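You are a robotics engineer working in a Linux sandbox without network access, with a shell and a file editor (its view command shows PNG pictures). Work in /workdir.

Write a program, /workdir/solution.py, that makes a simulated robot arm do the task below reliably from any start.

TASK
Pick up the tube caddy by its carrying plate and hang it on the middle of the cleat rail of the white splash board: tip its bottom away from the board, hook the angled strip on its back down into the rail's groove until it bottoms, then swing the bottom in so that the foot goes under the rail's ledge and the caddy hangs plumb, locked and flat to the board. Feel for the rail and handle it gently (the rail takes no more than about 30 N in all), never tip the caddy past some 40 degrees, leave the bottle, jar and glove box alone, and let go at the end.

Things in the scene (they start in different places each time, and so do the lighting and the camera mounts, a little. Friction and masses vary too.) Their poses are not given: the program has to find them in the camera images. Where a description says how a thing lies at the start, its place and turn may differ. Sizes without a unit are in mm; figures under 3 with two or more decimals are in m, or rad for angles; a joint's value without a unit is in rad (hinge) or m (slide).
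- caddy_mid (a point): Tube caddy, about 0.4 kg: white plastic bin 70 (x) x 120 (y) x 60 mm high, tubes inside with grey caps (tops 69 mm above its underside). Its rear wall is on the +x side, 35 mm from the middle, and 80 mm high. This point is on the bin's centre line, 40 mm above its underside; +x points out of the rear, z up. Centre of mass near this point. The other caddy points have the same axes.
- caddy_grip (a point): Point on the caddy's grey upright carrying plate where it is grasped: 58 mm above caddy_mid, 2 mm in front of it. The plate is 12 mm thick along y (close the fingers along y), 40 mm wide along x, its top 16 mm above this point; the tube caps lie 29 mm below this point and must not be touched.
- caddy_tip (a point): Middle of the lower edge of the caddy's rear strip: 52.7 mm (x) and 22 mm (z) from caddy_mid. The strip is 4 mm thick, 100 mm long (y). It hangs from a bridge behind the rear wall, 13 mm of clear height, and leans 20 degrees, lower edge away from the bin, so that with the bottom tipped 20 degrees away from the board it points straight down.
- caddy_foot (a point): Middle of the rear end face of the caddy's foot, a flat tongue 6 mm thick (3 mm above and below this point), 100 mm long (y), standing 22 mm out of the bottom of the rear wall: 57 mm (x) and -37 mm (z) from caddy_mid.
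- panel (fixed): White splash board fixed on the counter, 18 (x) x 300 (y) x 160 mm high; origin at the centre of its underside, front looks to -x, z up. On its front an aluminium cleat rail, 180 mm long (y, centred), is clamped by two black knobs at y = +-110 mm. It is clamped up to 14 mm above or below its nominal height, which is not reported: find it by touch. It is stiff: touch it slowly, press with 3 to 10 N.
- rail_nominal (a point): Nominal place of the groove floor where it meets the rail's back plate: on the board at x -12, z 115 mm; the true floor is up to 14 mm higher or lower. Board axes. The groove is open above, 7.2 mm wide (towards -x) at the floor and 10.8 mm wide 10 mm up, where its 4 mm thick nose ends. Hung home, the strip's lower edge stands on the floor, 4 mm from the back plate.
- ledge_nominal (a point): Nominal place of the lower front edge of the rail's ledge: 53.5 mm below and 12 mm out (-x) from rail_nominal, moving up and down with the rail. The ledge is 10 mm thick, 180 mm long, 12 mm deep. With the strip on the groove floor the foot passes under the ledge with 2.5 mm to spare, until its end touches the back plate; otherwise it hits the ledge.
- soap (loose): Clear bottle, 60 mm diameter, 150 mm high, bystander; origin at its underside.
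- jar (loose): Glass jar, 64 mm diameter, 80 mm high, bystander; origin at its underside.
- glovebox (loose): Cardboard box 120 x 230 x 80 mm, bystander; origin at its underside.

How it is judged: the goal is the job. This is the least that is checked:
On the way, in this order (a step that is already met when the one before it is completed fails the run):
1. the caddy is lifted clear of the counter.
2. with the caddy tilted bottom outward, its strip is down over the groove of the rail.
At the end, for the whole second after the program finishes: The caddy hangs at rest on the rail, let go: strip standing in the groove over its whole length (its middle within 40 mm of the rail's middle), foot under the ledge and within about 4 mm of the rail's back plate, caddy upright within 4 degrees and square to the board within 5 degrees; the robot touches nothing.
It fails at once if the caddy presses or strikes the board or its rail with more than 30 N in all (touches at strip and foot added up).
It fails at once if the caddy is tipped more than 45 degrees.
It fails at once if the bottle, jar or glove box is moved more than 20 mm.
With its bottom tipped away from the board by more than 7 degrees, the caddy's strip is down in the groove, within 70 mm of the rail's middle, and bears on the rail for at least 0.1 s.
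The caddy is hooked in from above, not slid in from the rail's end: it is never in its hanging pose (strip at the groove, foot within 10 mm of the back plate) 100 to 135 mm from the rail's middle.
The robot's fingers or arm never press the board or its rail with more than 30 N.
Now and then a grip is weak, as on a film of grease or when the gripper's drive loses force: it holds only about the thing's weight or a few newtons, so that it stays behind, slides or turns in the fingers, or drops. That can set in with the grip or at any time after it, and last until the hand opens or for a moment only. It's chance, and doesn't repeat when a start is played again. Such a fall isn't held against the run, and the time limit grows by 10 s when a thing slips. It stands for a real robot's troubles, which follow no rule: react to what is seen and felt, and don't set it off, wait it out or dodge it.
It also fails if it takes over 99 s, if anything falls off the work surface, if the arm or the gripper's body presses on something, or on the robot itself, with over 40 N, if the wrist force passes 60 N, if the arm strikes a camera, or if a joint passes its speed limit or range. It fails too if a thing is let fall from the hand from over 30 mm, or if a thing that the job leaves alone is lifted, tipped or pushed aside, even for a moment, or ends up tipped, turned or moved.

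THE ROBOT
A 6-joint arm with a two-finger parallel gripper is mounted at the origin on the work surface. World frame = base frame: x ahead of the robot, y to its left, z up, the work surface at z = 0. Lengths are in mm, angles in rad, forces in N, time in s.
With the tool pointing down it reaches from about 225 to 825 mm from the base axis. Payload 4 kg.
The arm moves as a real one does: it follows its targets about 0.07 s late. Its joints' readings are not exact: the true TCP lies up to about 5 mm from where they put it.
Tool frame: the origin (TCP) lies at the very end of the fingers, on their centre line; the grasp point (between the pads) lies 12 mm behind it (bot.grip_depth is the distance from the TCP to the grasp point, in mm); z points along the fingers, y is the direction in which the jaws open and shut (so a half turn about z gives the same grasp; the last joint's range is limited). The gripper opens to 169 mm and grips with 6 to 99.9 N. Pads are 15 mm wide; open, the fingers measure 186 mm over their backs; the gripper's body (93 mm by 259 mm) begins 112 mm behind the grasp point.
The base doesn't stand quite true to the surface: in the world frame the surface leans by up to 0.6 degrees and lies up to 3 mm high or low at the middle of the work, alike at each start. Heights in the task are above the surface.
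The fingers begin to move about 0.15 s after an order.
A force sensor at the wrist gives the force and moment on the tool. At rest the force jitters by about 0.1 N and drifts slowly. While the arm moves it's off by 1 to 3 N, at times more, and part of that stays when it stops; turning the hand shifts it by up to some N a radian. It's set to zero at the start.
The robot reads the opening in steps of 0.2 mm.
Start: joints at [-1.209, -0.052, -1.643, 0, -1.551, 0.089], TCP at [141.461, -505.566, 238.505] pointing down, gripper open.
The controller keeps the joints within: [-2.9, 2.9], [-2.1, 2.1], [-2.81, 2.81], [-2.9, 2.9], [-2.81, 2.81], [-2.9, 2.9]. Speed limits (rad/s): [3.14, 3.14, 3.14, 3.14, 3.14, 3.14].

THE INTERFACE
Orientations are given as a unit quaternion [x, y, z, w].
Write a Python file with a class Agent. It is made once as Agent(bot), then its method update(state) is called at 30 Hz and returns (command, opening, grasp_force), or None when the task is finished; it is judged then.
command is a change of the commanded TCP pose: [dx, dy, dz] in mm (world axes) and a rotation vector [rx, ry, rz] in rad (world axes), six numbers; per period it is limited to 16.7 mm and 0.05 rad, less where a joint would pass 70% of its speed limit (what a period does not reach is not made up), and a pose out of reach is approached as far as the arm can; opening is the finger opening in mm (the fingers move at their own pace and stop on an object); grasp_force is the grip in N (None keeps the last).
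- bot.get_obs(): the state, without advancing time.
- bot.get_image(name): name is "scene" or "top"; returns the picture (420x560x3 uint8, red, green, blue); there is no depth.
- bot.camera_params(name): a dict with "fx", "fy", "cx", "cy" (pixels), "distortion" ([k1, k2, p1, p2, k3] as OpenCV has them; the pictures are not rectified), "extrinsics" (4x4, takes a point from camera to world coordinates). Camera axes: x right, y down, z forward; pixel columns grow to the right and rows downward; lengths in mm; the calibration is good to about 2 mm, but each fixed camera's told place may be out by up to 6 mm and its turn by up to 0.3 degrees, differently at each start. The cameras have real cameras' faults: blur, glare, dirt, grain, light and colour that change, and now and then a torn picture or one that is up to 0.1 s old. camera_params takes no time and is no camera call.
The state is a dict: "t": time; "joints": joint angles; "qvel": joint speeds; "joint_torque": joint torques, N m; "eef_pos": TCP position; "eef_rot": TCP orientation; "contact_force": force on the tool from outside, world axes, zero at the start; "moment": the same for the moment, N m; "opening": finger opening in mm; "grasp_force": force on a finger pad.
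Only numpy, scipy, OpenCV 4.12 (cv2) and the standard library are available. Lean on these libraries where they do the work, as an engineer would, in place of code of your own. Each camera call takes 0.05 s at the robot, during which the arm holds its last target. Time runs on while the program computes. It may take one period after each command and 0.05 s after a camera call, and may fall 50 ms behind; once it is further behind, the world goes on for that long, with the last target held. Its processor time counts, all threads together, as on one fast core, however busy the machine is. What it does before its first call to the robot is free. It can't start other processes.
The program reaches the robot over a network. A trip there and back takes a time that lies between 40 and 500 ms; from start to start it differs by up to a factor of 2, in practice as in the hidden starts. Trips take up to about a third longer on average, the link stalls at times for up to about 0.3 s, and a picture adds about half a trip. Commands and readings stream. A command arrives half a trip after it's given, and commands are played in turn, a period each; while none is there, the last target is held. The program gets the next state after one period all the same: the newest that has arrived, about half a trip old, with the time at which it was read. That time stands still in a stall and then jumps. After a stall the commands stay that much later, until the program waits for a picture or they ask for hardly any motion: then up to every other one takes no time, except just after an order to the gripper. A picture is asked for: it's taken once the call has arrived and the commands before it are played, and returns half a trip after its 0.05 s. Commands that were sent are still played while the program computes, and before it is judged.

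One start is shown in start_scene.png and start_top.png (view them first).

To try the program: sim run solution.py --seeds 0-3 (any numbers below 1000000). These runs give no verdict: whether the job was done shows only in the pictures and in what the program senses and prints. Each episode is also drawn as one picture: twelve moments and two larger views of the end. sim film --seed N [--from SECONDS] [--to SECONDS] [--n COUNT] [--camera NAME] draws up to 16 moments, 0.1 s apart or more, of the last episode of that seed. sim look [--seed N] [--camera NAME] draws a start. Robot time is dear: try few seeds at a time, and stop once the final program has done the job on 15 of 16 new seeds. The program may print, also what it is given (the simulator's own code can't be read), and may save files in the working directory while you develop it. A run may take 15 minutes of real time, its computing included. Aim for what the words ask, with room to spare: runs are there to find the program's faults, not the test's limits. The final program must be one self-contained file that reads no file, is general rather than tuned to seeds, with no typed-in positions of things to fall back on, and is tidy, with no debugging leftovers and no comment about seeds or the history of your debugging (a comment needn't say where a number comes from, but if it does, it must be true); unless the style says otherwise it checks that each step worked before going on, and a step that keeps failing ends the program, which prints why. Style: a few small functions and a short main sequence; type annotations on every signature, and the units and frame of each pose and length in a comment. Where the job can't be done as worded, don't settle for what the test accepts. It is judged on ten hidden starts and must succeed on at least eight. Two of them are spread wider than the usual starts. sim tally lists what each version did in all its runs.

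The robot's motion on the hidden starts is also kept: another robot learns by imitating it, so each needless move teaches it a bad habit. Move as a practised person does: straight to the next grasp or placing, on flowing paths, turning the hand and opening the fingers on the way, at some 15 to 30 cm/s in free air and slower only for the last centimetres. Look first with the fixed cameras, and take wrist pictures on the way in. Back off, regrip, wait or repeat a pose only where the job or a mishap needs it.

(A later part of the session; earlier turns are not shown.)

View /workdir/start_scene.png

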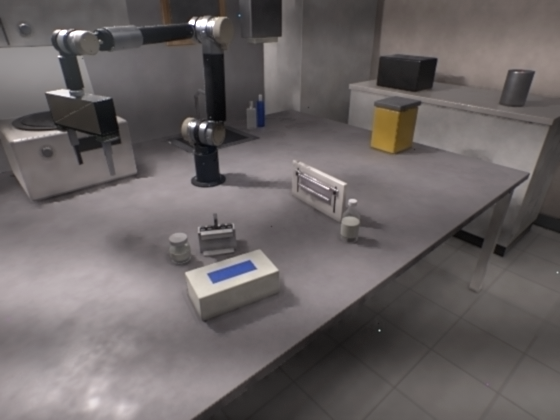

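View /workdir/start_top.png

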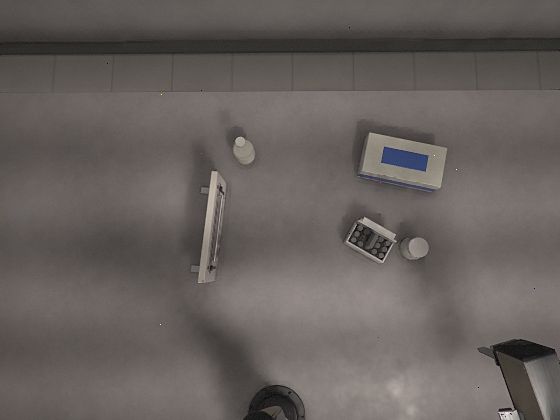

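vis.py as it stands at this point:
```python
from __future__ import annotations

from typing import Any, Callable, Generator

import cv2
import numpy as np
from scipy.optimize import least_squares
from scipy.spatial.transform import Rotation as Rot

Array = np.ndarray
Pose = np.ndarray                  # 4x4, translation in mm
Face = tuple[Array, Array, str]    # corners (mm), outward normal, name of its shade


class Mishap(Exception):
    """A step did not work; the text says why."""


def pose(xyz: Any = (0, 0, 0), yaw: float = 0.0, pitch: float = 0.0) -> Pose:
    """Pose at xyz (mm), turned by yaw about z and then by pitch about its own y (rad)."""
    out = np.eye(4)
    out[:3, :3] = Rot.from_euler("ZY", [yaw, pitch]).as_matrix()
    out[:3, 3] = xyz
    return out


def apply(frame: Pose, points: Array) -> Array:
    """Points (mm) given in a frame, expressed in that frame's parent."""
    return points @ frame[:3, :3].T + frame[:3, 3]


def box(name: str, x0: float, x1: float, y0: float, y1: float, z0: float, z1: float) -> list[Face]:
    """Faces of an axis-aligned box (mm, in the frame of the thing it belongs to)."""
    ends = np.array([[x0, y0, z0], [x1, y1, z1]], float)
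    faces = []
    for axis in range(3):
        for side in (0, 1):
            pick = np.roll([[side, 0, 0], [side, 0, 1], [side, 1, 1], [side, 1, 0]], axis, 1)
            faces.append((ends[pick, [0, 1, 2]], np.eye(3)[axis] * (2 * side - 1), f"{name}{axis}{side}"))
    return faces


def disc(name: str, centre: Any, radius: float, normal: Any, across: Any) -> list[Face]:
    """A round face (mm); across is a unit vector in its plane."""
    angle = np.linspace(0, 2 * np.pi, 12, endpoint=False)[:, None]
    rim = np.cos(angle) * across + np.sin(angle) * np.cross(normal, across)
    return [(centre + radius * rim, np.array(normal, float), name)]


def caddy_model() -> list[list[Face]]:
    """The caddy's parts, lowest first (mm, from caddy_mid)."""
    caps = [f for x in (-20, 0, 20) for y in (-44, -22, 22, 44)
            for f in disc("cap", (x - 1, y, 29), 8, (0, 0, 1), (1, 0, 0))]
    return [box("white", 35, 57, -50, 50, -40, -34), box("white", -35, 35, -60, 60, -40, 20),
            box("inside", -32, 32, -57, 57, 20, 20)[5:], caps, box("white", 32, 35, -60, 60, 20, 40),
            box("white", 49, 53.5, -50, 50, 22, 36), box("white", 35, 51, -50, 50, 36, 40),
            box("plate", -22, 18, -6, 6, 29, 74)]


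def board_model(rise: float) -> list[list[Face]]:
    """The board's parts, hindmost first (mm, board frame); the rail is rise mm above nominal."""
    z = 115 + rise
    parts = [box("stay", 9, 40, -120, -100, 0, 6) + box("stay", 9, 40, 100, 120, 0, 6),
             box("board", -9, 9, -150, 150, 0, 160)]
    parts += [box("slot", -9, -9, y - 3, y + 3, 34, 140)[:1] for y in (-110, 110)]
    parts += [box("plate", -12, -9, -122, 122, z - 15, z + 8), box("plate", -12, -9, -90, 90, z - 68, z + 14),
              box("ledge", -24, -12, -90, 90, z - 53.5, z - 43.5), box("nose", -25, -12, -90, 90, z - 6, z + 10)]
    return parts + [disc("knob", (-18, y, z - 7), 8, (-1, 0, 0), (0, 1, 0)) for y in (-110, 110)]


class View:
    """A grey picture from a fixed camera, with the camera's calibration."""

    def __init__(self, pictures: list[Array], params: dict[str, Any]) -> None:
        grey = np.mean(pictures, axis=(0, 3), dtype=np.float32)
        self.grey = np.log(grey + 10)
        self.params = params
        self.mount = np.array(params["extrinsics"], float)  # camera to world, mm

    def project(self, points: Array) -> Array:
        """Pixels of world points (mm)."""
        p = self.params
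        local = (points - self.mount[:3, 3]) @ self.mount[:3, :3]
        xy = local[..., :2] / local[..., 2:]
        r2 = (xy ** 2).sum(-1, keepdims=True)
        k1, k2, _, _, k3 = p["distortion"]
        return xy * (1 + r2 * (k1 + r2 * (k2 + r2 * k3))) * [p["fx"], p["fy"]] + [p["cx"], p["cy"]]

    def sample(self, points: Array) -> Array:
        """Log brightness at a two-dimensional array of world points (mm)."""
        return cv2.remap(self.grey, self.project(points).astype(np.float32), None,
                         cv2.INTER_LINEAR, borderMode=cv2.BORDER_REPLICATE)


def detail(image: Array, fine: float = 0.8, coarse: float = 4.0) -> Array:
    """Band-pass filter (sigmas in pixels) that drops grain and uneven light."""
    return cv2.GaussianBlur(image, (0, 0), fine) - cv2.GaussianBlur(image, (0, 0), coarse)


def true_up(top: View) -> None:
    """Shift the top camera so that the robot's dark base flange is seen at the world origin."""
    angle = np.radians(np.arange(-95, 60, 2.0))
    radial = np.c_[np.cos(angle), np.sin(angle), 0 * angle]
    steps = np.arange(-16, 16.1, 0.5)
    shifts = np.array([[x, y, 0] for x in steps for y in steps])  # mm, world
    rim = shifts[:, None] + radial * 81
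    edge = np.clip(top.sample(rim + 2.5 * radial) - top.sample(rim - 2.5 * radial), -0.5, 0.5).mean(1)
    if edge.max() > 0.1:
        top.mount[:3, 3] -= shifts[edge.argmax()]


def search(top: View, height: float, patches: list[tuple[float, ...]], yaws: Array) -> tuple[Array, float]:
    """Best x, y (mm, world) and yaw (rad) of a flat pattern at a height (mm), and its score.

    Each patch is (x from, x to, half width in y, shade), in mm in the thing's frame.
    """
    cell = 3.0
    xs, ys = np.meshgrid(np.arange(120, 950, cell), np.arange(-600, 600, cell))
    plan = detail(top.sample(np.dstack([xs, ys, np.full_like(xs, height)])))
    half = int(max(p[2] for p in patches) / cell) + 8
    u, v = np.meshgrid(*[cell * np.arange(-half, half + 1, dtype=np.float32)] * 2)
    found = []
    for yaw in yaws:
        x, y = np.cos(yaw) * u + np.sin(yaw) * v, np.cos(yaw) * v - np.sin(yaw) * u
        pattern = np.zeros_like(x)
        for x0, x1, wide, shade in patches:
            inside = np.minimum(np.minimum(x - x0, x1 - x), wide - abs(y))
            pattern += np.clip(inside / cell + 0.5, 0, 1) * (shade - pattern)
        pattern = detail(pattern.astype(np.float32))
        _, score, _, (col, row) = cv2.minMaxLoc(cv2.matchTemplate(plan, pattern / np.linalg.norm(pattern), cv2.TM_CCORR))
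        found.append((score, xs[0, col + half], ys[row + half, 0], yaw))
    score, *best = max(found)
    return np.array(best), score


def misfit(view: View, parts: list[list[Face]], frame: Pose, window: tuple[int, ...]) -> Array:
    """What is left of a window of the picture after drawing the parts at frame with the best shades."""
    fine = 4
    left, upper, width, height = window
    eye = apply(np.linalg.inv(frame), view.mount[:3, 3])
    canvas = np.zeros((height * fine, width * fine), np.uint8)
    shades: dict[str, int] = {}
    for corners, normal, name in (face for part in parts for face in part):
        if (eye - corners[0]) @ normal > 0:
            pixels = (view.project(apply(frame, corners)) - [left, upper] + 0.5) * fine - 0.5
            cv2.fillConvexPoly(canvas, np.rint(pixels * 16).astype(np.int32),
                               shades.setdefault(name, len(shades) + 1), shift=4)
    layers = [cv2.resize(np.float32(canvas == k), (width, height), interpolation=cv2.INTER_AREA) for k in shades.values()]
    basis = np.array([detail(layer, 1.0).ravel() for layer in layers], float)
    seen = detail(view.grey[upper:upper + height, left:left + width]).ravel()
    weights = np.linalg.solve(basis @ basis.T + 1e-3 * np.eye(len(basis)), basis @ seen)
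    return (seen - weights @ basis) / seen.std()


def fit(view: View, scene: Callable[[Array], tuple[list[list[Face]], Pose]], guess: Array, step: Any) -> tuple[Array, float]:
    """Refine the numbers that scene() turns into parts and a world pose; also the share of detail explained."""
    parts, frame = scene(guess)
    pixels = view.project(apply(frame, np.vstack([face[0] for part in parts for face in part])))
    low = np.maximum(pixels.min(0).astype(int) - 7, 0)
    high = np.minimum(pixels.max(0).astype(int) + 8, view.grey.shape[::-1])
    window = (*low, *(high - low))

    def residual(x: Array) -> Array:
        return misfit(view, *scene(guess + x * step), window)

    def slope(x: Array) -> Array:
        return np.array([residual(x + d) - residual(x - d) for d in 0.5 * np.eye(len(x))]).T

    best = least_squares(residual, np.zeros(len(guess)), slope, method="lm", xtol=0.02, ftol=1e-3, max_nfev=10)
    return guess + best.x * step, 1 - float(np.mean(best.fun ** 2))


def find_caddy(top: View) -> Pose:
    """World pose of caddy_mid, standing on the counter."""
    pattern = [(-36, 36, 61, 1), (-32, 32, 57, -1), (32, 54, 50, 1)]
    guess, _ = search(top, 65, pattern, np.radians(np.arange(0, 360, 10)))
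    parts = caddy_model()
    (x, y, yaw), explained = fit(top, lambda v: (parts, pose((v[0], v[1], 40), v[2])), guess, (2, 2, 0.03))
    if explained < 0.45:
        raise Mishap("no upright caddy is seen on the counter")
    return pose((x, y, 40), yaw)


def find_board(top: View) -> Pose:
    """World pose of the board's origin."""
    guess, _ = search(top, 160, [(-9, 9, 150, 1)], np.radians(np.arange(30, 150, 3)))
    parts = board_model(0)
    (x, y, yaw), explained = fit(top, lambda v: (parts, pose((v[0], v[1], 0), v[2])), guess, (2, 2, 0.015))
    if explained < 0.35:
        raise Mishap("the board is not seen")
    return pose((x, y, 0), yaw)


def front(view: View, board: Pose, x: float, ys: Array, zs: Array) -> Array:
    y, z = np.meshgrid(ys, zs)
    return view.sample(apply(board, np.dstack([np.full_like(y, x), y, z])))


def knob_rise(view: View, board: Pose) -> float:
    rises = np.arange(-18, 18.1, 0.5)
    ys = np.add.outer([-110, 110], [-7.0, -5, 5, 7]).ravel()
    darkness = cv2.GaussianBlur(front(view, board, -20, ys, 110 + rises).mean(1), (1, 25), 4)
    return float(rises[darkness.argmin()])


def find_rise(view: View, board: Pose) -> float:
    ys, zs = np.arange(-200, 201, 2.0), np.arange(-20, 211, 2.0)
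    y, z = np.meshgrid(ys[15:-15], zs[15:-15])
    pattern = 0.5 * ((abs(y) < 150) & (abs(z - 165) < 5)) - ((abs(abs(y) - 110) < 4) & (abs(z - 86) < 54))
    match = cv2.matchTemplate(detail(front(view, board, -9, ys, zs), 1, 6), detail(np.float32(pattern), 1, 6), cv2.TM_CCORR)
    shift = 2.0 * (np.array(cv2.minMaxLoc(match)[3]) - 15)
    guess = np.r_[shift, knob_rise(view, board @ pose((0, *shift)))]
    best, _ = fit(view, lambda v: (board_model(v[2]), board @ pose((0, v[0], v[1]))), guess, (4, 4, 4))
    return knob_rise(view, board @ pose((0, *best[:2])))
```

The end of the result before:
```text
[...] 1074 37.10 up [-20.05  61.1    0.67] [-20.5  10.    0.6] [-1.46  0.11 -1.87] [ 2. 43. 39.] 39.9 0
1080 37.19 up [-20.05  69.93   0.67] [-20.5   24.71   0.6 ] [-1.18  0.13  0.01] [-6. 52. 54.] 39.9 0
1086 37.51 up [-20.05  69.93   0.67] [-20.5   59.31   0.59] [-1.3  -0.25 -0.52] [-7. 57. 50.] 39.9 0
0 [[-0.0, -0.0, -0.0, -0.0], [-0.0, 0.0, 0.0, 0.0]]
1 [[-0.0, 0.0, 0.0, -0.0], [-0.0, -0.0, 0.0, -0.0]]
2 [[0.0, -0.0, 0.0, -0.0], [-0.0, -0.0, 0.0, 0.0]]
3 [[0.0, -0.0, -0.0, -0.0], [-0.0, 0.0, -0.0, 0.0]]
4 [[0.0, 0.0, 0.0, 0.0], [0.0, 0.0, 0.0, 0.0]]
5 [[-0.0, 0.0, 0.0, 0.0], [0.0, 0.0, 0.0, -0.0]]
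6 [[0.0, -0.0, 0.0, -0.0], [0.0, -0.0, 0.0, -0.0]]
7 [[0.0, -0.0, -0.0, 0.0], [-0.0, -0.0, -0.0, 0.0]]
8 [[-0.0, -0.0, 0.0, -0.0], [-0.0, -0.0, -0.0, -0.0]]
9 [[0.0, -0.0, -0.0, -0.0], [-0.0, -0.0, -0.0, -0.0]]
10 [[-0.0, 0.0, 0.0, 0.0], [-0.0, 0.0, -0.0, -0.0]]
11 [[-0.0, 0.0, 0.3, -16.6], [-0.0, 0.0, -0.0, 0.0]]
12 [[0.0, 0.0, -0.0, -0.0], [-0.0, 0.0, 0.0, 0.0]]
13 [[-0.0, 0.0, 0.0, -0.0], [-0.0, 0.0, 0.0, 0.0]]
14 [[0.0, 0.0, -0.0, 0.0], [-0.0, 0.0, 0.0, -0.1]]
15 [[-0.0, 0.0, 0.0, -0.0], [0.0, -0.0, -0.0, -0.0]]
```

```bash
cd /workdir; cp log.pkl log5.pkl; python3 - <<'E'
import pickle,numpy as np,cv2
d=pickle.load(open('data/11.pkl','rb'));e=pickle.load(open('log.pkl','rb'))['imgs'][0]
cv2.imwrite('t.png',np.hstack([*d['top'],cv2.resize(e[130:270,230:390],(480,420),interpolation=cv2.INTER_CUBIC)])[...,::-1])
E
```

View /workdir/t.png

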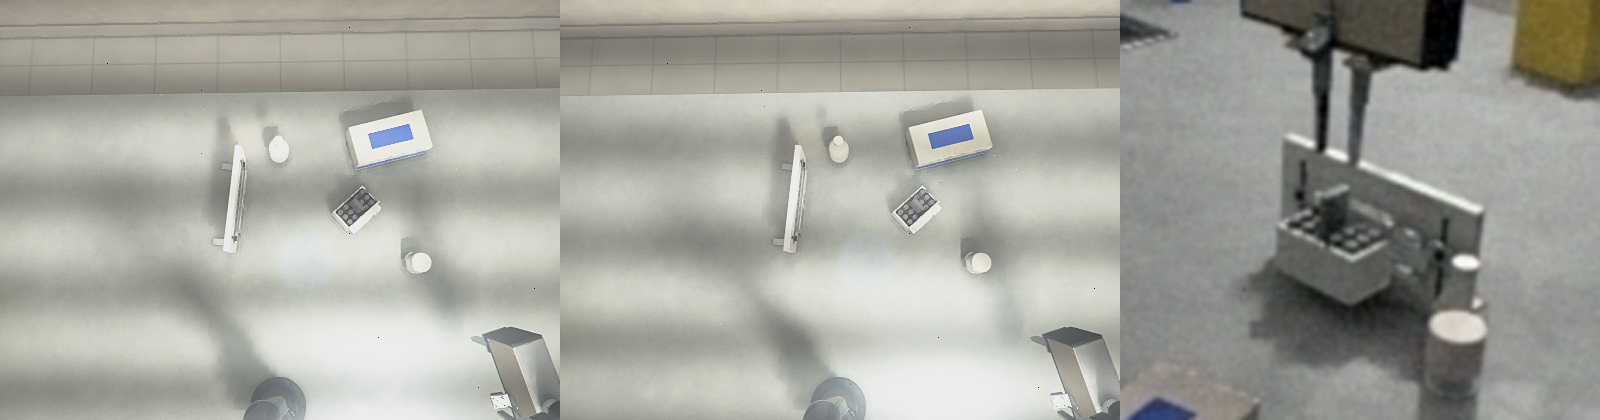

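```bash
cd /workdir; cat > solution.py <<'E'
"""Hang the tube caddy on the cleat rail of the splash board.

The fixed cameras give the caddy, the board and a first guess of the rail's height. The hand
carries the caddy over, tilted; it feels for the back of the rail, then for the groove's floor,
and swings the caddy in about the strip's edge while pressing lightly on that floor.

Lengths are in mm, angles in rad, forces in N, times in s.
"""
from __future__ import annotations

from collections import deque
from typing import Any, Callable, Generator

import cv2
import numpy as np
from scipy.ndimage import convolve1d
from scipy.optimize import least_squares
from scipy.spatial.transform import Rotation as Rot

Array = np.ndarray
Pose = np.ndarray                   # 4x4 transform, translation in mm
Face = tuple[Array, Array, str]     # corners (mm), outward normal, name of its shade
Steps = Generator[Array, None, Any]  # yields one arm command per period

PERIOD = 1 / 30                     # s
GRIP = np.array([-2.0, 0, 58])      # mm, caddy frame: grasp point on the carrying plate
TIP = np.array([52.7, 0, 22])       # mm, caddy frame: lower edge of the strip
FLOOR = 115.0                       # mm, board frame: nominal z of the groove's floor
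HOME_X = -16.0                      # mm, board frame: x of the strip's edge when hung
TILT = np.radians(20)               # tilt at which the strip points straight down
HOVER = 18.0                        # mm, the strip's edge comes in this far above the floor
STANDOFF = -29.0                    # mm, board frame: x of the strip's edge where feeling starts
CLEAR_X = -125.0                    # mm, board frame: grasp point x at which the caddy may turn
CARRY_Z = 215.0                     # mm, world: grasp point height that clears jar and glove box
OPEN = 48.0                         # mm, finger opening around the plate
SQUEEZE = 90.0                      # N, keeps the plate from turning in the pads
PRESS = 6.0                         # N, on the groove's floor during the swing
FAST = 280.0                        # mm/s in free air
TURN = 1.4                          # rad/s in free air
ATTEMPTS = 4


class Mishap(Exception):
    """A step did not work; the text says why."""


def pose(xyz: Any = (0, 0, 0), yaw: float = 0.0, pitch: float = 0.0) -> Pose:
    """Pose at xyz (mm), turned by yaw about z and then by pitch about its own y."""
    out = np.eye(4)
    out[:3, :3] = Rot.from_euler("ZY", [yaw, pitch]).as_matrix()
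    out[:3, 3] = xyz
    return out


def apply(frame: Pose, points: Any) -> Array:
    """Points (mm) given in a frame, expressed in that frame's parent."""
    return np.asarray(points) @ frame[:3, :3].T + frame[:3, 3]


def heading(frame: Pose) -> float:
    """Angle of a frame's x axis about its parent's z."""
    return float(np.arctan2(frame[1, 0], frame[0, 0]))


def wrap(angle: float) -> float:
    """The same angle between -pi and pi."""
    return (angle + np.pi) % (2 * np.pi) - np.pi


# ---------------------------------------------------------------- seeing

def box(name: str, x0: float, x1: float, y0: float, y1: float, z0: float, z1: float) -> list[Face]:
    """Faces -x, +x, -y, +y, -z, +z of a box (mm, in the frame of the thing it belongs to)."""
    ends = np.array([[x0, y0, z0], [x1, y1, z1]], float)
    faces = []
    for axis in range(3):
        for side in (0, 1):
            pick = np.roll([[side, 0, 0], [side, 0, 1], [side, 1, 1], [side, 1, 0]], axis, 1)
            faces.append((ends[pick, [0, 1, 2]], np.eye(3)[axis] * (2 * side - 1), f"{name}{axis}{side}"))
    return faces


def disc(name: str, centre: Any, radius: float, normal: Any) -> Face:
    """A round face whose normal is square to y (mm, in the frame of the thing it belongs to)."""
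    angle = np.linspace(0, 2 * np.pi, 12, endpoint=False)[:, None]
    rim = np.cos(angle) * [0, 1, 0] + np.sin(angle) * np.cross(normal, [0, 1, 0])
    return centre + radius * rim, np.array(normal, float), name


def placed(faces: list[Face], frame: Pose) -> list[Face]:
    """Faces given in a frame, expressed in that frame's parent."""
    return [(apply(frame, corners), frame[:3, :3] @ normal, name) for corners, normal, name in faces]


def caddy_model() -> list[Face]:
    """The caddy's faces in the order of drawing (mm, caddy frame: from caddy_mid)."""
    caps = [disc("cap", (x, y, 29), 8, (0, 0, 1)) for x in (-21, -1, 19) for y in (-44, -22, 22, 44)]
    return (box("white", 35, 57, -50, 50, -40, -34) + box("white", -35, 35, -60, 60, -40, 20)
            + box("inside", -32, 32, -57, 57, 20, 20)[5:] + caps + box("white", 32, 35, -60, 60, 20, 40)
            + box("white", 49, 53.5, -50, 50, 22, 36) + box("white", 35, 51, -50, 50, 36, 40)
            + box("handle", -22, 18, -6, 6, 29, 74))


def board_model(floor: float) -> list[Face]:
    """The board's faces in the order of drawing, the groove's floor at z = floor (mm, board frame)."""
    rail = (box("plate", -12, -9, -122, 122, -15, 8) + box("plate", -12, -9, -90, 90, -68, 14)
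            + box("ledge", -24, -12, -90, 90, -53.5, -43.5) + box("nose", -25, -12, -90, 90, -6, 10)
            + [disc("knob", (-18, y, -7), 8, (-1, 0, 0)) for y in (-110, 110)])
    slots = [box("slot", -9, -9, y - 3, y + 3, 34, 140)[0] for y in (-110, 110)]
    return box("board", -9, 9, -150, 150, 0, 160) + slots + placed(rail, pose((0, 0, floor)))


class Camera:
    """A fixed camera with its calibration and its latest picture."""

    def __init__(self, bot: Any, name: str) -> None:
        self.bot, self.name = bot, name
        self.params = bot.camera_params(name)
        self.mount = np.array(self.params["extrinsics"], float)  # camera to world, mm
        self.grey = np.zeros((0, 0), np.float32)

    def snap(self) -> None:
        """Take a picture and keep its log brightness."""
        self.grey = np.log(self.bot.get_image(self.name).mean(2, dtype=np.float32) + 10)

    def project(self, points: Array) -> Array:
        """Pixels of world points (mm)."""
        p = self.params
        local = (points - self.mount[:3, 3]) @ self.mount[:3, :3]
        xy = local[..., :2] / local[..., 2:]
        r2 = (xy ** 2).sum(-1, keepdims=True)
        k1, k2, _, _, k3 = p["distortion"]
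        return xy * (1 + r2 * (k1 + r2 * (k2 + r2 * k3))) * [p["fx"], p["fy"]] + [p["cx"], p["cy"]]

    def sample(self, points: Array) -> Array:
        """Log brightness at a two-dimensional array of world points (mm)."""
        return cv2.remap(self.grey, self.project(points).astype(np.float32), None,
                         cv2.INTER_LINEAR, borderMode=cv2.BORDER_REPLICATE)


def detail(image: Array, fine: float = 0.8, coarse: float = 4.0) -> Array:
    """Band-pass filter (sigmas in pixels) that drops grain and uneven light."""
    image = np.float32(image)
    return cv2.GaussianBlur(image, (0, 0), fine) - cv2.GaussianBlur(image, (0, 0), coarse)


def true_up(top: Camera) -> None:
    """Shift the top camera so that the robot's dark base flange is seen around the world origin."""
    angle = np.radians(np.arange(-95, 60, 2.0))  # the arc that the arm does not hide at the start
    radial = np.c_[np.cos(angle), np.sin(angle), 0 * angle]
    steps = np.arange(-15, 15.1, 0.5)
    shifts = np.array([[x, y, 0] for x in steps for y in steps])  # mm, world
    rim = shifts[:, None] + 81 * radial                           # mm, world
    edge = np.clip(top.sample(rim + 2.5 * radial) - top.sample(rim - 2.5 * radial), -0.5, 0.5).mean(1)
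    if edge.max() > 0.1:
        top.mount[:3, 3] -= shifts[edge.argmax()]


def search(top: Camera, height: float, patches: list[tuple[float, ...]], yaws: Array) -> Array:
    """Best x, y (mm, world) and yaw of a flat pattern lying at a height (mm, world).

    Each patch is (x from, x to, half width in y, shade), in mm in the thing's frame.
    """
    cell = 3.0  # mm
    xs, ys = np.meshgrid(np.arange(150, 920, cell), np.arange(-560, 560, cell))
    plan = detail(top.sample(np.dstack([xs, ys, np.full_like(xs, height)])))
    half = int(max(p[2] for p in patches) / cell) + 8
    u, v = np.meshgrid(*[cell * np.arange(-half, half + 1)] * 2)
    found = []
    for yaw in yaws:
        x, y = np.cos(yaw) * u + np.sin(yaw) * v, np.cos(yaw) * v - np.sin(yaw) * u
        pattern = np.zeros_like(x)
        for x0, x1, wide, shade in patches:
            inside = np.minimum(np.minimum(x - x0, x1 - x), wide - abs(y))
            pattern += np.clip(inside / cell + 0.5, 0, 1) * (shade - pattern)
        pattern = detail(pattern)
        match = cv2.matchTemplate(plan, pattern / np.linalg.norm(pattern), cv2.TM_CCORR)
        _, score, _, (col, row) = cv2.minMaxLoc(match)
        found.append((score, xs[0, col + half], ys[row + half, 0], yaw))
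    return np.array(max(found)[1:])


def misfit(camera: Camera, faces: list[Face], window: tuple[int, ...]) -> Array:
    """What is left of a window (pixels) of the picture once world faces are drawn in their best shades."""
    fine = 4
    left, upper, width, height = window
    canvas = np.zeros((height * fine, width * fine), np.uint8)
    shades: dict[str, int] = {}
    for corners, normal, name in faces:
        if (camera.mount[:3, 3] - corners[0]) @ normal > 0:
            pixels = (camera.project(corners) - [left, upper] + 0.5) * fine - 0.5
            cv2.fillConvexPoly(canvas, np.rint(pixels * 16).astype(np.int32),
                               shades.setdefault(name, len(shades) + 1), shift=4)
    layers = [cv2.resize(np.float32(canvas == k), (width, height), interpolation=cv2.INTER_AREA)
              for k in shades.values()]
    basis = np.array([detail(layer, 1.0).ravel() for layer in layers], float)
    seen = detail(camera.grey[upper:upper + height, left:left + width]).ravel()
    weights = np.linalg.solve(basis @ basis.T + 1e-3 * np.eye(len(basis)), basis @ seen)
    return (seen - weights @ basis) / seen.std()


def fit(camera: Camera, draw: Callable[[Array], list[Face]], guess: Array, step: Any) -> tuple[Array, float]:
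    """Refine the numbers that draw() turns into world faces; also the share of detail they explain."""
    pixels = camera.project(np.vstack([face[0] for face in draw(guess)]))
    low = np.maximum(pixels.min(0).astype(int) - 7, 0)
    high = np.minimum(pixels.max(0).astype(int) + 8, camera.grey.shape[::-1])

    def residual(x: Array) -> Array:
        return misfit(camera, draw(guess + x * step), (*low, *(high - low)))

    def slope(x: Array) -> Array:
        return np.array([residual(x + d) - residual(x - d) for d in 0.5 * np.eye(len(x))]).T

    best = least_squares(residual, np.zeros(len(guess)), slope, method="lm", xtol=0.02, ftol=1e-3, max_nfev=10)
    return guess + best.x * step, 1 - float(np.mean(best.fun ** 2))


def find_caddy(top: Camera) -> Pose:
    """World pose of caddy_mid, standing on the counter."""
    pattern = [(-36, 36, 61, 1), (-32, 32, 57, -1), (32, 54, 50, 1)]
    guess = search(top, 65, pattern, np.radians(np.arange(0, 360, 10)))
    model = caddy_model()
    (x, y, yaw), explained = fit(top, lambda v: placed(model, pose((*v[:2], 40), v[2])), guess, (2, 2, 0.03))
    if explained < 0.45:
        raise Mishap("no upright caddy is seen on the counter")
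    return pose((x, y, 40), yaw)


def find_board(top: Camera, scene: Camera) -> Pose:
    """World pose of the board's origin; its front is the side that the scene camera sees."""
    guess = search(top, 160, [(-9, 9, 150, 1)], np.radians(np.arange(0, 180, 4)))
    guess[2] += np.pi * ((scene.mount[:2, 3] - guess[:2]) @ [np.cos(guess[2]), np.sin(guess[2])] > 0)
    model = board_model(FLOOR)
    (x, y, yaw), explained = fit(top, lambda v: placed(model, pose((*v[:2], 0), v[2])), guess, (2, 2, 0.015))
    if explained < 0.35:
        raise Mishap("the board is not seen")
    return pose((x, y, 0), yaw)


def front(scene: Camera, board: Pose, x: float, ys: Array, zs: Array) -> Array:
    """Log brightness on a grid in front of the board (mm, board frame), one row for each z."""
    y, z = np.meshgrid(ys, zs)
    return scene.sample(apply(board, np.dstack([np.full_like(y, x), y, z])))


def floor_by_knobs(scene: Camera, board: Pose) -> float:
    """Height of the groove's floor (mm, board frame), told by the black knobs that move with the rail."""
    floors = FLOOR + np.arange(-18, 18.1, 0.5)
    beside_slots = np.add.outer([-110, 110], [-7.0, -5, 5, 7]).ravel()
    brightness = front(scene, board, -20, beside_slots, floors - 5).mean(1)
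    return float(floors[cv2.GaussianBlur(brightness, (1, 25), 4).argmin()])


def find_floor(scene: Camera, board: Pose) -> float:
    """Shift the scene camera so that it agrees on the board; then the floor's height (mm, board frame)."""
    ys, zs = np.arange(-200, 201, 2.0), np.arange(-20, 211, 2.0)
    y, z = np.meshgrid(ys[15:-15], zs[15:-15])
    top_face, slots = (abs(y) < 150) & (abs(z - 165) < 5), (abs(abs(y) - 110) < 4) & (abs(z - 86) < 54)
    match = cv2.matchTemplate(detail(front(scene, board, -9, ys, zs), 1, 6),
                              detail(0.5 * top_face - slots, 1, 6), cv2.TM_CCORR)
    shift = 2.0 * (np.array(cv2.minMaxLoc(match)[3]) - 15)  # mm, board y and z
    guess = np.r_[shift, floor_by_knobs(scene, board @ pose((0, *shift)))]
    best, _ = fit(scene, lambda v: placed(board_model(v[2]), board @ pose((0, *v[:2]))), guess, (4, 4, 4))
    scene.mount[:3, 3] -= board[:3, 1:3] @ best[:2]
    return float(np.clip(floor_by_knobs(scene, board), FLOOR - 14, FLOOR + 14))


def hangs(scene: Camera, rail: Pose) -> bool:
    """Whether a new picture shows the caddy hanging plumb on the rail."""
    scene.snap()
    return True


# ---------------------------------------------------------------- moving

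class Hand:
    """The gripper's commanded and measured state.

    A stance is [x, y, z, yaw, tilt]: the grasp point (mm, world), the heading of the tool's x axis
    (not wrapped, so that it tells the last joint's turn) and the tilt of the held caddy.
    """

    def __init__(self, state: dict[str, Any], grip_depth: float) -> None:
        self.state = state
        self.forces: deque[Array] = deque(maxlen=6)  # latest readings, world axes
        self.fresh = True                            # the state is newer than the one before
        self.tool = pose((0, 0, -grip_depth)) @ np.diag([1.0, -1, -1, 1])  # TCP in the stance's frame
        self.target = self.measured()                # commanded TCP pose, world
        self.stance = np.r_[apply(self.target, (0, 0, -grip_depth)), heading(self.target), 0]
        self.velocity = np.zeros(5)                  # change of stance per period
        self.facing = 1.0                            # +1 if the tool's x is the caddy's x, else -1
        self.opening = OPEN
        self.holding = False

    def sense(self, state: dict[str, Any]) -> None:
        """Take in the newest state."""
        self.fresh = state["t"] > self.state["t"]
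        self.state = state
        self.forces.append(np.array(state["contact_force"]))

    def measured(self) -> Pose:
        """World pose of the TCP as the joints report it."""
        out = pose(self.state["eef_pos"])
        out[:3, :3] = Rot.from_quat(self.state["eef_rot"]).as_matrix()
        return out

    def force(self, readings: int = 3) -> Array:
        """Median of the latest wrist forces, world axes."""
        return np.median(list(self.forces)[-readings:], axis=0)

    def step(self, stance: Array) -> Steps:
        """Command a stance for one period, and notice if the caddy has left the fingers."""
        goal = pose(stance[:3], stance[3], self.facing * stance[4]) @ self.tool
        turn = Rot.from_matrix(goal[:3, :3] @ self.target[:3, :3].T).as_rotvec()
        command = np.r_[goal[:3, 3] - self.target[:3, 3], turn]
        self.velocity, self.stance, self.target = stance - self.stance, np.array(stance), goal
        yield command
        if self.holding and self.state["opening"] < 7:
            self.holding = False
            raise Mishap("the caddy slipped out of the fingers")

    def wait(self, done: Callable[[], bool], limit: float) -> Steps:
        """Hold still until done() or for limit seconds; returns whether it came true."""
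        for _ in range(int(limit / PERIOD)):
            if done():
                return True
            yield from self.step(self.stance)
        return done()

    def glide(self, *legs: tuple[Any, float]) -> Steps:
        """Flow through (stance, speed in mm/s) legs, with rounded corners and soft ends."""
        track = [self.stance]
        for goal, speed in legs:
            change = np.array(goal) - track[-1]
            seconds = max(np.linalg.norm(change[:3]) / speed, np.linalg.norm(change[3:]) / TURN)
            track += list(np.linspace(track[-1], goal, int(seconds / PERIOD) + 2)[1:])
        kernel = np.hanning(19)
        padded = np.pad(track, ((8, 8), (0, 0)), "edge")
        for stance in convolve1d(padded, kernel / kernel.sum(), axis=0, mode="nearest")[1:]:
            yield from self.step(stance)

    def brake(self) -> Steps:
        """Come to a soft stop."""
        while np.abs(self.velocity * [1, 1, 1, 100, 100]).max() > 0.3:
            yield from self.step(self.stance + 0.7 * self.velocity)


class Hook:
    """The held caddy at the rail.

    A spot is [x, z, tilt]: the strip's edge (mm, rail frame) and the caddy's tilt. The rail frame
    is the board frame raised to the height at which the groove's floor was seen.
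    """

    def __init__(self, hand: Hand, rail: Pose, yaw: float, spot: Any) -> None:
        self.hand, self.rail, self.yaw = hand, rail, yaw
        self.spot = np.array(spot, float)  # commanded
        self.zero = np.zeros(3)            # wrist force with the caddy hanging free, world axes
        self.sag = np.zeros(2)             # mm, measured minus commanded x and z in free air

    def stance(self, spot: Any) -> Array:
        """The hand's stance that puts the caddy at a spot."""
        grasp = apply(self.rail @ pose((spot[0], 0, spot[1]), 0, spot[2]), GRIP - TIP)
        return np.r_[grasp, self.yaw, spot[2]]

    def felt(self) -> Array:
        """Measured x and z of the strip's edge (mm, rail frame)."""
        grasp = np.linalg.inv(self.rail) @ self.hand.measured() @ np.linalg.inv(self.hand.tool)
        return apply(grasp, (TIP - GRIP) * [self.hand.facing, 1, 1])[::2] - self.sag

    def load(self) -> Array:
        """Force of the rail on the caddy along the rail frame's x and z."""
        return ((self.hand.force() - self.zero) @ self.rail[:3, :3])[::2]

    def nudge(self, dx: float = 0.0, dz: float = 0.0, dtilt: float = 0.0) -> Steps:
        """Change the commanded spot (mm, rail frame) for one period."""
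        self.spot += [dx, dz, dtilt]
        yield from self.hand.step(self.stance(self.spot))

    def shift(self, x: float, z: float, seconds: float) -> Steps:
        """Move the strip's edge evenly to x, z (mm, rail frame)."""
        count = int(seconds / PERIOD)
        each = ([x, z] - self.spot[:2]) / count
        for _ in range(count):
            yield from self.nudge(*each)

    def give(self) -> float:
        """Step along x (mm, rail frame) that yields to the groove's sides."""
        return float(np.clip(0.4 * self.load()[0], -3, 3)) * PERIOD * self.hand.fresh


def plan_turn(hand: Hand, caddy: Pose, rail: Pose) -> tuple[float, float, float]:
    """Facing, and the yaws for grasping and hanging, with least turning within the last joint's range."""
    options = []
    for facing, flip in ((1.0, 0.0), (-1.0, np.pi)):
        bearings = [np.arctan2(frame[1, 3], frame[0, 3]) for frame in (caddy, rail)]
        twists = np.array([wrap(b - heading(frame) - flip) for b, frame in zip(bearings, (caddy, rail))])
        pick, hang = bearings - twists
        cost = abs(hang - pick) + 0.3 * abs(pick - hand.stance[3]) + 100 * max(np.abs(twists).max() - 2.6, 0)
        options.append((cost, facing, pick, hang))
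    return min(options)[1:]


def grasp(hand: Hand, caddy: Pose, yaw: float) -> Steps:
    """Come down over the carrying plate and close on it."""
    at = np.r_[apply(caddy, GRIP), yaw, 0]  # stance
    up = np.array([0, 0, 1, 0, 0])
    hand.opening = OPEN
    yield from hand.glide((at + 80 * up, FAST), (at + 20 * up, 170), (at, 80))
    hand.opening = 0.0
    yield from hand.wait(lambda: hand.state["opening"] < 14 and hand.state["grasp_force"] > SQUEEZE / 2, 2.0)
    if not 9 < hand.state["opening"] < 14:
        raise Mishap("the fingers did not close on the carrying plate")
    hand.holding = True


def carry(hand: Hand, hook: Hook) -> Steps:
    """Lift the caddy, turn it to the board, and tilt it on the way to the hook's first spot."""
    lifted = np.r_[hand.stance[:2], CARRY_Z, hand.stance[3:]]
    legs = [(lifted, 220)]
    too_near = apply(np.linalg.inv(hook.rail), lifted[:3])[0] - CLEAR_X  # mm
    if too_near > 0:
        legs.append((lifted - np.r_[too_near * hook.rail[:3, 0], 0, 0], FAST))
    before = np.r_[apply(hook.rail, (CLEAR_X, 0, 0))[:2], CARRY_Z, hook.yaw, 0.6 * TILT]
    yield from hand.glide(*legs, (before, FAST), (hook.stance(hook.spot - [14, 0, 0]), 170),
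                          (hook.stance(hook.spot), 60))


def feel(hook: Hook, axis: int, speed: float, lead: float, end: float) -> Steps:
    """Creep along x (axis 0) or z (axis 1) until touched; returns where (mm, rail frame), or None at end.

    The command never runs more than lead (mm) ahead of the measured arm, which caps the force
    whatever the link's delay. Readings count once the arm itself has set off.
    """
    way, start = np.sign(speed), hook.spot[axis]
    for _ in range(int((abs((end - start) / speed) * 2 + 3) / PERIOD)):
        here, load = hook.felt()[axis], -way * hook.load()[axis]
        under_way = way * (here - start) > 1.0
        if under_way and load > 2.5:
            return here
        if way * (here - end) > 0:
            return None
        change = np.zeros(2)
        change[axis] = speed * PERIOD * (way * (hook.spot[axis] - here) < lead)
        change[0] += hook.give() * (axis == 1 and under_way)
        yield from hook.nudge(*change)
    raise Mishap("the caddy is stuck on the way to the groove")


def find_back(hand: Hand, hook: Hook) -> Steps:
    """Touch the back of the rail with the strip, and stand off over the middle of the groove."""
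    yield from hand.wait(lambda: hook.felt()[0] > hook.spot[0] - 1.0, 1.5)
    yield from hand.wait(lambda: False, 0.15)
    hook.zero = hand.force(5)
    back = yield from feel(hook, 0, 8.0, 3.5, -2.0)
    if back is None or back < -24:
        raise Mishap("the strip did not meet the back of the rail where it should")
    hook.sag[1] = hook.felt()[1] - hook.spot[1]
    yield from hook.shift(back - 3.0, hook.spot[1], 0.3)


def find_groove(hook: Hook) -> Steps:
    """Lower the strip until it bottoms; at an unexpected height, make sure that the nose holds it."""
    floor = yield from feel(hook, 1, -4.2, 1.9, -14.0)
    if floor is None:
        raise Mishap("the groove's floor was not found")
    yield from hook.shift(hook.spot[0], floor - 1.0, 0.15)
    if abs(floor) > 6:
        x = hook.spot[0]
        yield from hook.shift(x, floor + 1.0, 0.3)
        nose = yield from feel(hook, 0, -5.0, 2.5, x - 7.0)
        yield from hook.shift(x, floor + 1.0, 0.4)
        if nose is None:
            raise Mishap("the strip bears on the rail but is not in the groove")
        yield from hook.shift(x, floor - 1.0, 0.4)


def swing_in(hook: Hook) -> Steps:
    """Turn the caddy about the strip's edge, kept on the floor, until it is plumb or the foot touches."""
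    lowest = hook.spot[1] - 7  # mm, rail frame
    for _ in range(int(7 / PERIOD)):
        side, down = hook.load()
        if hook.spot[2] < np.radians(0.7) or side < -6:
            return
        dz = np.clip(0.22 * (down - PRESS), -2, 2) * PERIOD * hook.hand.fresh
        bottomed = 2 < down < 13 or hook.spot[1] <= lowest
        yield from hook.nudge(hook.give(), max(dz, lowest - hook.spot[1]),
                              -np.radians(9) * PERIOD * (bottomed and hook.hand.fresh))


def let_go(hand: Hand) -> Steps:
    """Open the fingers and rise clear of the carrying plate."""
    hand.holding, hand.opening = False, OPEN
    yield from hand.wait(lambda: hand.state["opening"] > 18, 1.5)
    yield from hand.glide((np.r_[hand.stance[:2], max(hand.stance[2] + 60, 180), hand.stance[3:]], 200))


def set_down(hand: Hand, hook: Hook) -> Steps:
    """Take a caddy that sits wrongly in the fingers off the rail and stand it in front of the board."""
    over = np.r_[apply(hook.rail, (CLEAR_X - 15, 0, 0))[:2], 140, hook.yaw, 0]  # stance
    x, z, _ = hook.spot
    yield from hand.glide((hook.stance((x - 1, max(z, HOVER), TILT)), 40),
                          (hook.stance((x - 45, max(z, HOVER), TILT)), 120), (over, 150))
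    yield from hand.wait(lambda: False, 0.6)
    free = hand.force(5)[2]
    while hand.force()[2] < free + 2.5 and hand.stance[2] > 92:
        yield from hand.step(hand.stance - [0, 0, 8 * PERIOD * hand.fresh, 0, 0])


def step_aside(hand: Hand) -> Steps:
    """Swing the empty hand about the base, out of the top camera's way."""
    x, y, _, yaw, _ = hand.stance
    bearing = min(np.arctan2(y, x) - 0.55, -0.45)
    aside = apply(pose(yaw=bearing), (450, 0, 240))  # mm, world
    yield from hand.glide((np.r_[x, y, max(hand.stance[2], 200), yaw, 0], FAST),
                          (np.r_[aside, yaw + bearing - np.arctan2(y, x), 0], FAST))


def look(camera: Camera, find: Callable[[], Any]) -> Any:
    """What find() makes of the camera's picture, with up to two new pictures if it fails."""
    for _ in range(2):
        try:
            return find()
        except Mishap:
            camera.snap()
    return find()


def attempt(hand: Hand, caddy: Pose, rail: Pose, hover: float) -> Steps:
    """One go at the job, coming in hover mm above the floor; it ends with the hand open and raised."""
    hand.facing, pick, hang = plan_turn(hand, caddy, rail)
    hook = Hook(hand, rail, hang, (STANDOFF, hover, TILT))
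    try:
        yield from grasp(hand, caddy, pick)
        yield from carry(hand, hook)
        yield from find_back(hand, hook)
        yield from find_groove(hook)
        yield from swing_in(hook)
    except Mishap as why:
        print(f"Mishap: {why}.")
        yield from hand.brake()
        if hand.holding:
            try:
                yield from set_down(hand, hook)
            except Mishap as also:
                print(f"Mishap: {also}.")
    yield from let_go(hand)


def job(bot: Any, hand: Hand) -> Steps:
    """Look, hang the caddy and check that it hangs; start over after a mishap."""
    top, scene = Camera(bot, "top"), Camera(bot, "scene")
    top.snap()
    scene.snap()
    true_up(top)
    board = look(top, lambda: find_board(top, scene))
    rail = board @ pose((0, 0, find_floor(scene, board)))
    for count in range(ATTEMPTS):
        if count:
            yield from step_aside(hand)
            top.snap()
        yield from attempt(hand, look(top, lambda: find_caddy(top)), rail, HOVER + 3 * count)
        if hangs(scene, rail):
            print("The caddy hangs on the rail.")
            return
    raise Mishap(f"the caddy does not hang after {ATTEMPTS} attempts")


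class Agent:
    """Plays the job's commands, one for each period."""

    def __init__(self, bot: Any) -> None:
        self.hand = Hand(bot.get_obs(), bot.grip_depth)
        self.steps = job(bot, self.hand)

    def update(self, state: dict[str, Any]) -> tuple[Array, float, float] | None:
        """The next change of TCP pose (mm and rad, world axes), opening (mm) and grip force (N)."""
        self.hand.sense(state)
        try:
            return next(self.steps), self.hand.opening, SQUEEZE
        except Mishap as why:
            print(f"Stopped: {why}.")
        except StopIteration:
            pass
        return None
E
cat > wrap.txt <<'E'

import pickle, os, functools, inspect
np.set_printoptions(precision=1,suppress=True)
LOG=dict(log=[],imgs=[],ph='',hook=None,ev=[])
def _w(name):
    f=globals()[name]
    def g(*a,**k):
        LOG['ph']=name
        for x in a:
            if isinstance(x,Hook): LOG['hook']=x
        r=yield from f(*a,**k)
        h=LOG['hook'];t=LOG['A'].hand.state['t']
        if name=='feel': LOG['ev'].append('%s%d@%.1f=%s'%(name,a[1],t,None if r is None else round(r,1)))
        elif name=='swing_in': LOG['ev'].append('swing@%.1f felt%s tilt%.1f load%s'%(t,h.felt(),np.degrees(h.spot[2]),h.load()))
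        else: LOG['ev'].append('%s@%.1f'%(name,t))
        return r
    globals()[name]=g
for n in 'grasp carry feel swing_in let_go set_down step_aside'.split(): _w(n)
_snap=Camera.snap
def snap(s):
    _snap(s);LOG['imgs'].append((s.name,s.grey.copy(),s.mount.copy(),s.params))
Camera.snap=snap
_A=Agent
class Agent(_A):
    def update(s,st):
        LOG['A']=s;r=_A.update(s,st);h=LOG['hook']
        LOG['log'].append((dict(st),LOG['ph'],s.hand.stance.copy(),None if h is None else np.r_[h.spot[:2],np.degrees(h.spot[2]),h.felt(),h.load()]))
        if r is None:
            c=np.array([l[3] for l in LOG['log'] if l[1] in('feel','swing_in')] or [np.zeros(7)])
            print(' '.join(LOG['ev']));print('peak side',c[:,5].min().round(1),c[:,5].max().round(1),'down',c[:,6].max().round(1),'rail',None if h is None else h.rail[:3,3],'facing',s.hand.facing, 'q6 %.2f'%max(abs(l[0]['joints'][5]) for l in LOG['log']))
            i=len(os.listdir('/workdir/logs'));print('log',i)
            pickle.dump(dict(log=LOG['log'],imgs=LOG['imgs'],rail=None if h is None else h.rail),open(f'/workdir/logs/{i}.pkl','wb'))
        return r
E
cat > pl.py <<'E'
import pickle,numpy as np,sys
np.set_printoptions(precision=1,suppress=True,linewidth=220)
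d=pickle.load(open(f'logs/{sys.argv[1]}.pkl','rb'));R=d['rail'][:3,:3]
for k,(st,ph,stance,h) in enumerate(d['log']):
    if k%int(sys.argv[2]) or not float(sys.argv[3])<st['t']<float(sys.argv[4]): continue
    print('%.2f'%st['t'],ph,h if ph in('feel','swing_in','let_go') else np.r_[stance[:3],st['eef_pos'][2]],st['contact_force']@R,(st['moment']@R*1000).astype(int),'%.1f %.0f'%(st['opening'],st['grasp_force']))
E
mkdir -p logs; cat solution.py wrap.txt > dev.py; sim run dev.py --seeds 0-3
```

```text
seed 0: ran (20.12 s, 0.3 s of it while the program computed)
  peaks (forces smoothed over 0.04 s; joint_speed as a share of its limit): {'wrist_N': 8.89, 'joint_speed': 0.32}
  printed:
    The caddy hangs on the rail.
    grasp@4.7 carry@7.0 feel0@9.8=-14.4 feel1@14.6=0.9 swing@17.1 felt[-18.6   1.3] tilt0.5 load[0.1 6.9] let_go@18.3
    peak side -6.3 0.5 down 13.2 rail [587.4 234.9 123.5] facing -1.0 q6 2.26
    log 0
seed 1: ran (23.85 s, 0.42 s of it while the program computed)
  peaks (forces smoothed over 0.04 s; joint_speed as a share of its limit): {'wrist_N': 11.0, 'joint_speed': 0.35}
  printed:
    The caddy hangs on the rail.
    grasp@4.7 carry@8.1 feel0@10.0=-20.5 feel1@15.0=5.0 swing@20.7 felt[-23.6   4. ] tilt0.5 load[0.1 9.6] let_go@22.0
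    peak side -7.1 1.3 down 14.5 rail [652.3 249.8 108. ] facing 1.0 q6 1.65
    log 3
seed 2: ran (21.32 s, 0.23 s of it while the program computed)
  peaks (forces smoothed over 0.04 s; joint_speed as a share of its limit): {'wrist_N': 7.83, 'joint_speed': 0.61}
  printed:
    The caddy hangs on the rail.
    grasp@4.9 carry@8.4 feel0@10.8=-20.1 feel1@15.3=2.8 swing@18.0 felt[-23.9   2.5] tilt0.5 load[-0.1  3.6] let_go@19.3
    peak side -6.3 1.0 down 11.5 rail [514.2 241.8 117. ] facing -1.0 q6 2.28
    log 1
seed 3: ran (23.97 s, 0.33 s of it while the program computed)
  peaks (forces smoothed over 0.04 s; joint_speed as a share of its limit): {'wrist_N': 10.73, 'joint_speed': 0.43}
  printed:
    The caddy hangs on the rail.
    grasp@4.9 carry@8.6 feel0@10.3=-21.9 feel1@14.9=2.6 swing@20.7 felt[-24.6   2. ] tilt0.5 load[0.5 4.7] let_go@22.1
    peak side -7.4 1.7 down 14.5 rail [557.4 160.7 103. ] facing 1.0 q6 1.54
    log 2
seed 0 drawn, picture: /workdir/pics/film_22_0.png
seed 1 drawn, picture: /workdir/pics/film_22_1.png
seed 2 drawn, picture: /workdir/pics/film_22_2.png
seed 3 drawn, picture: /workdir/pics/film_22_3.png
4 run
```

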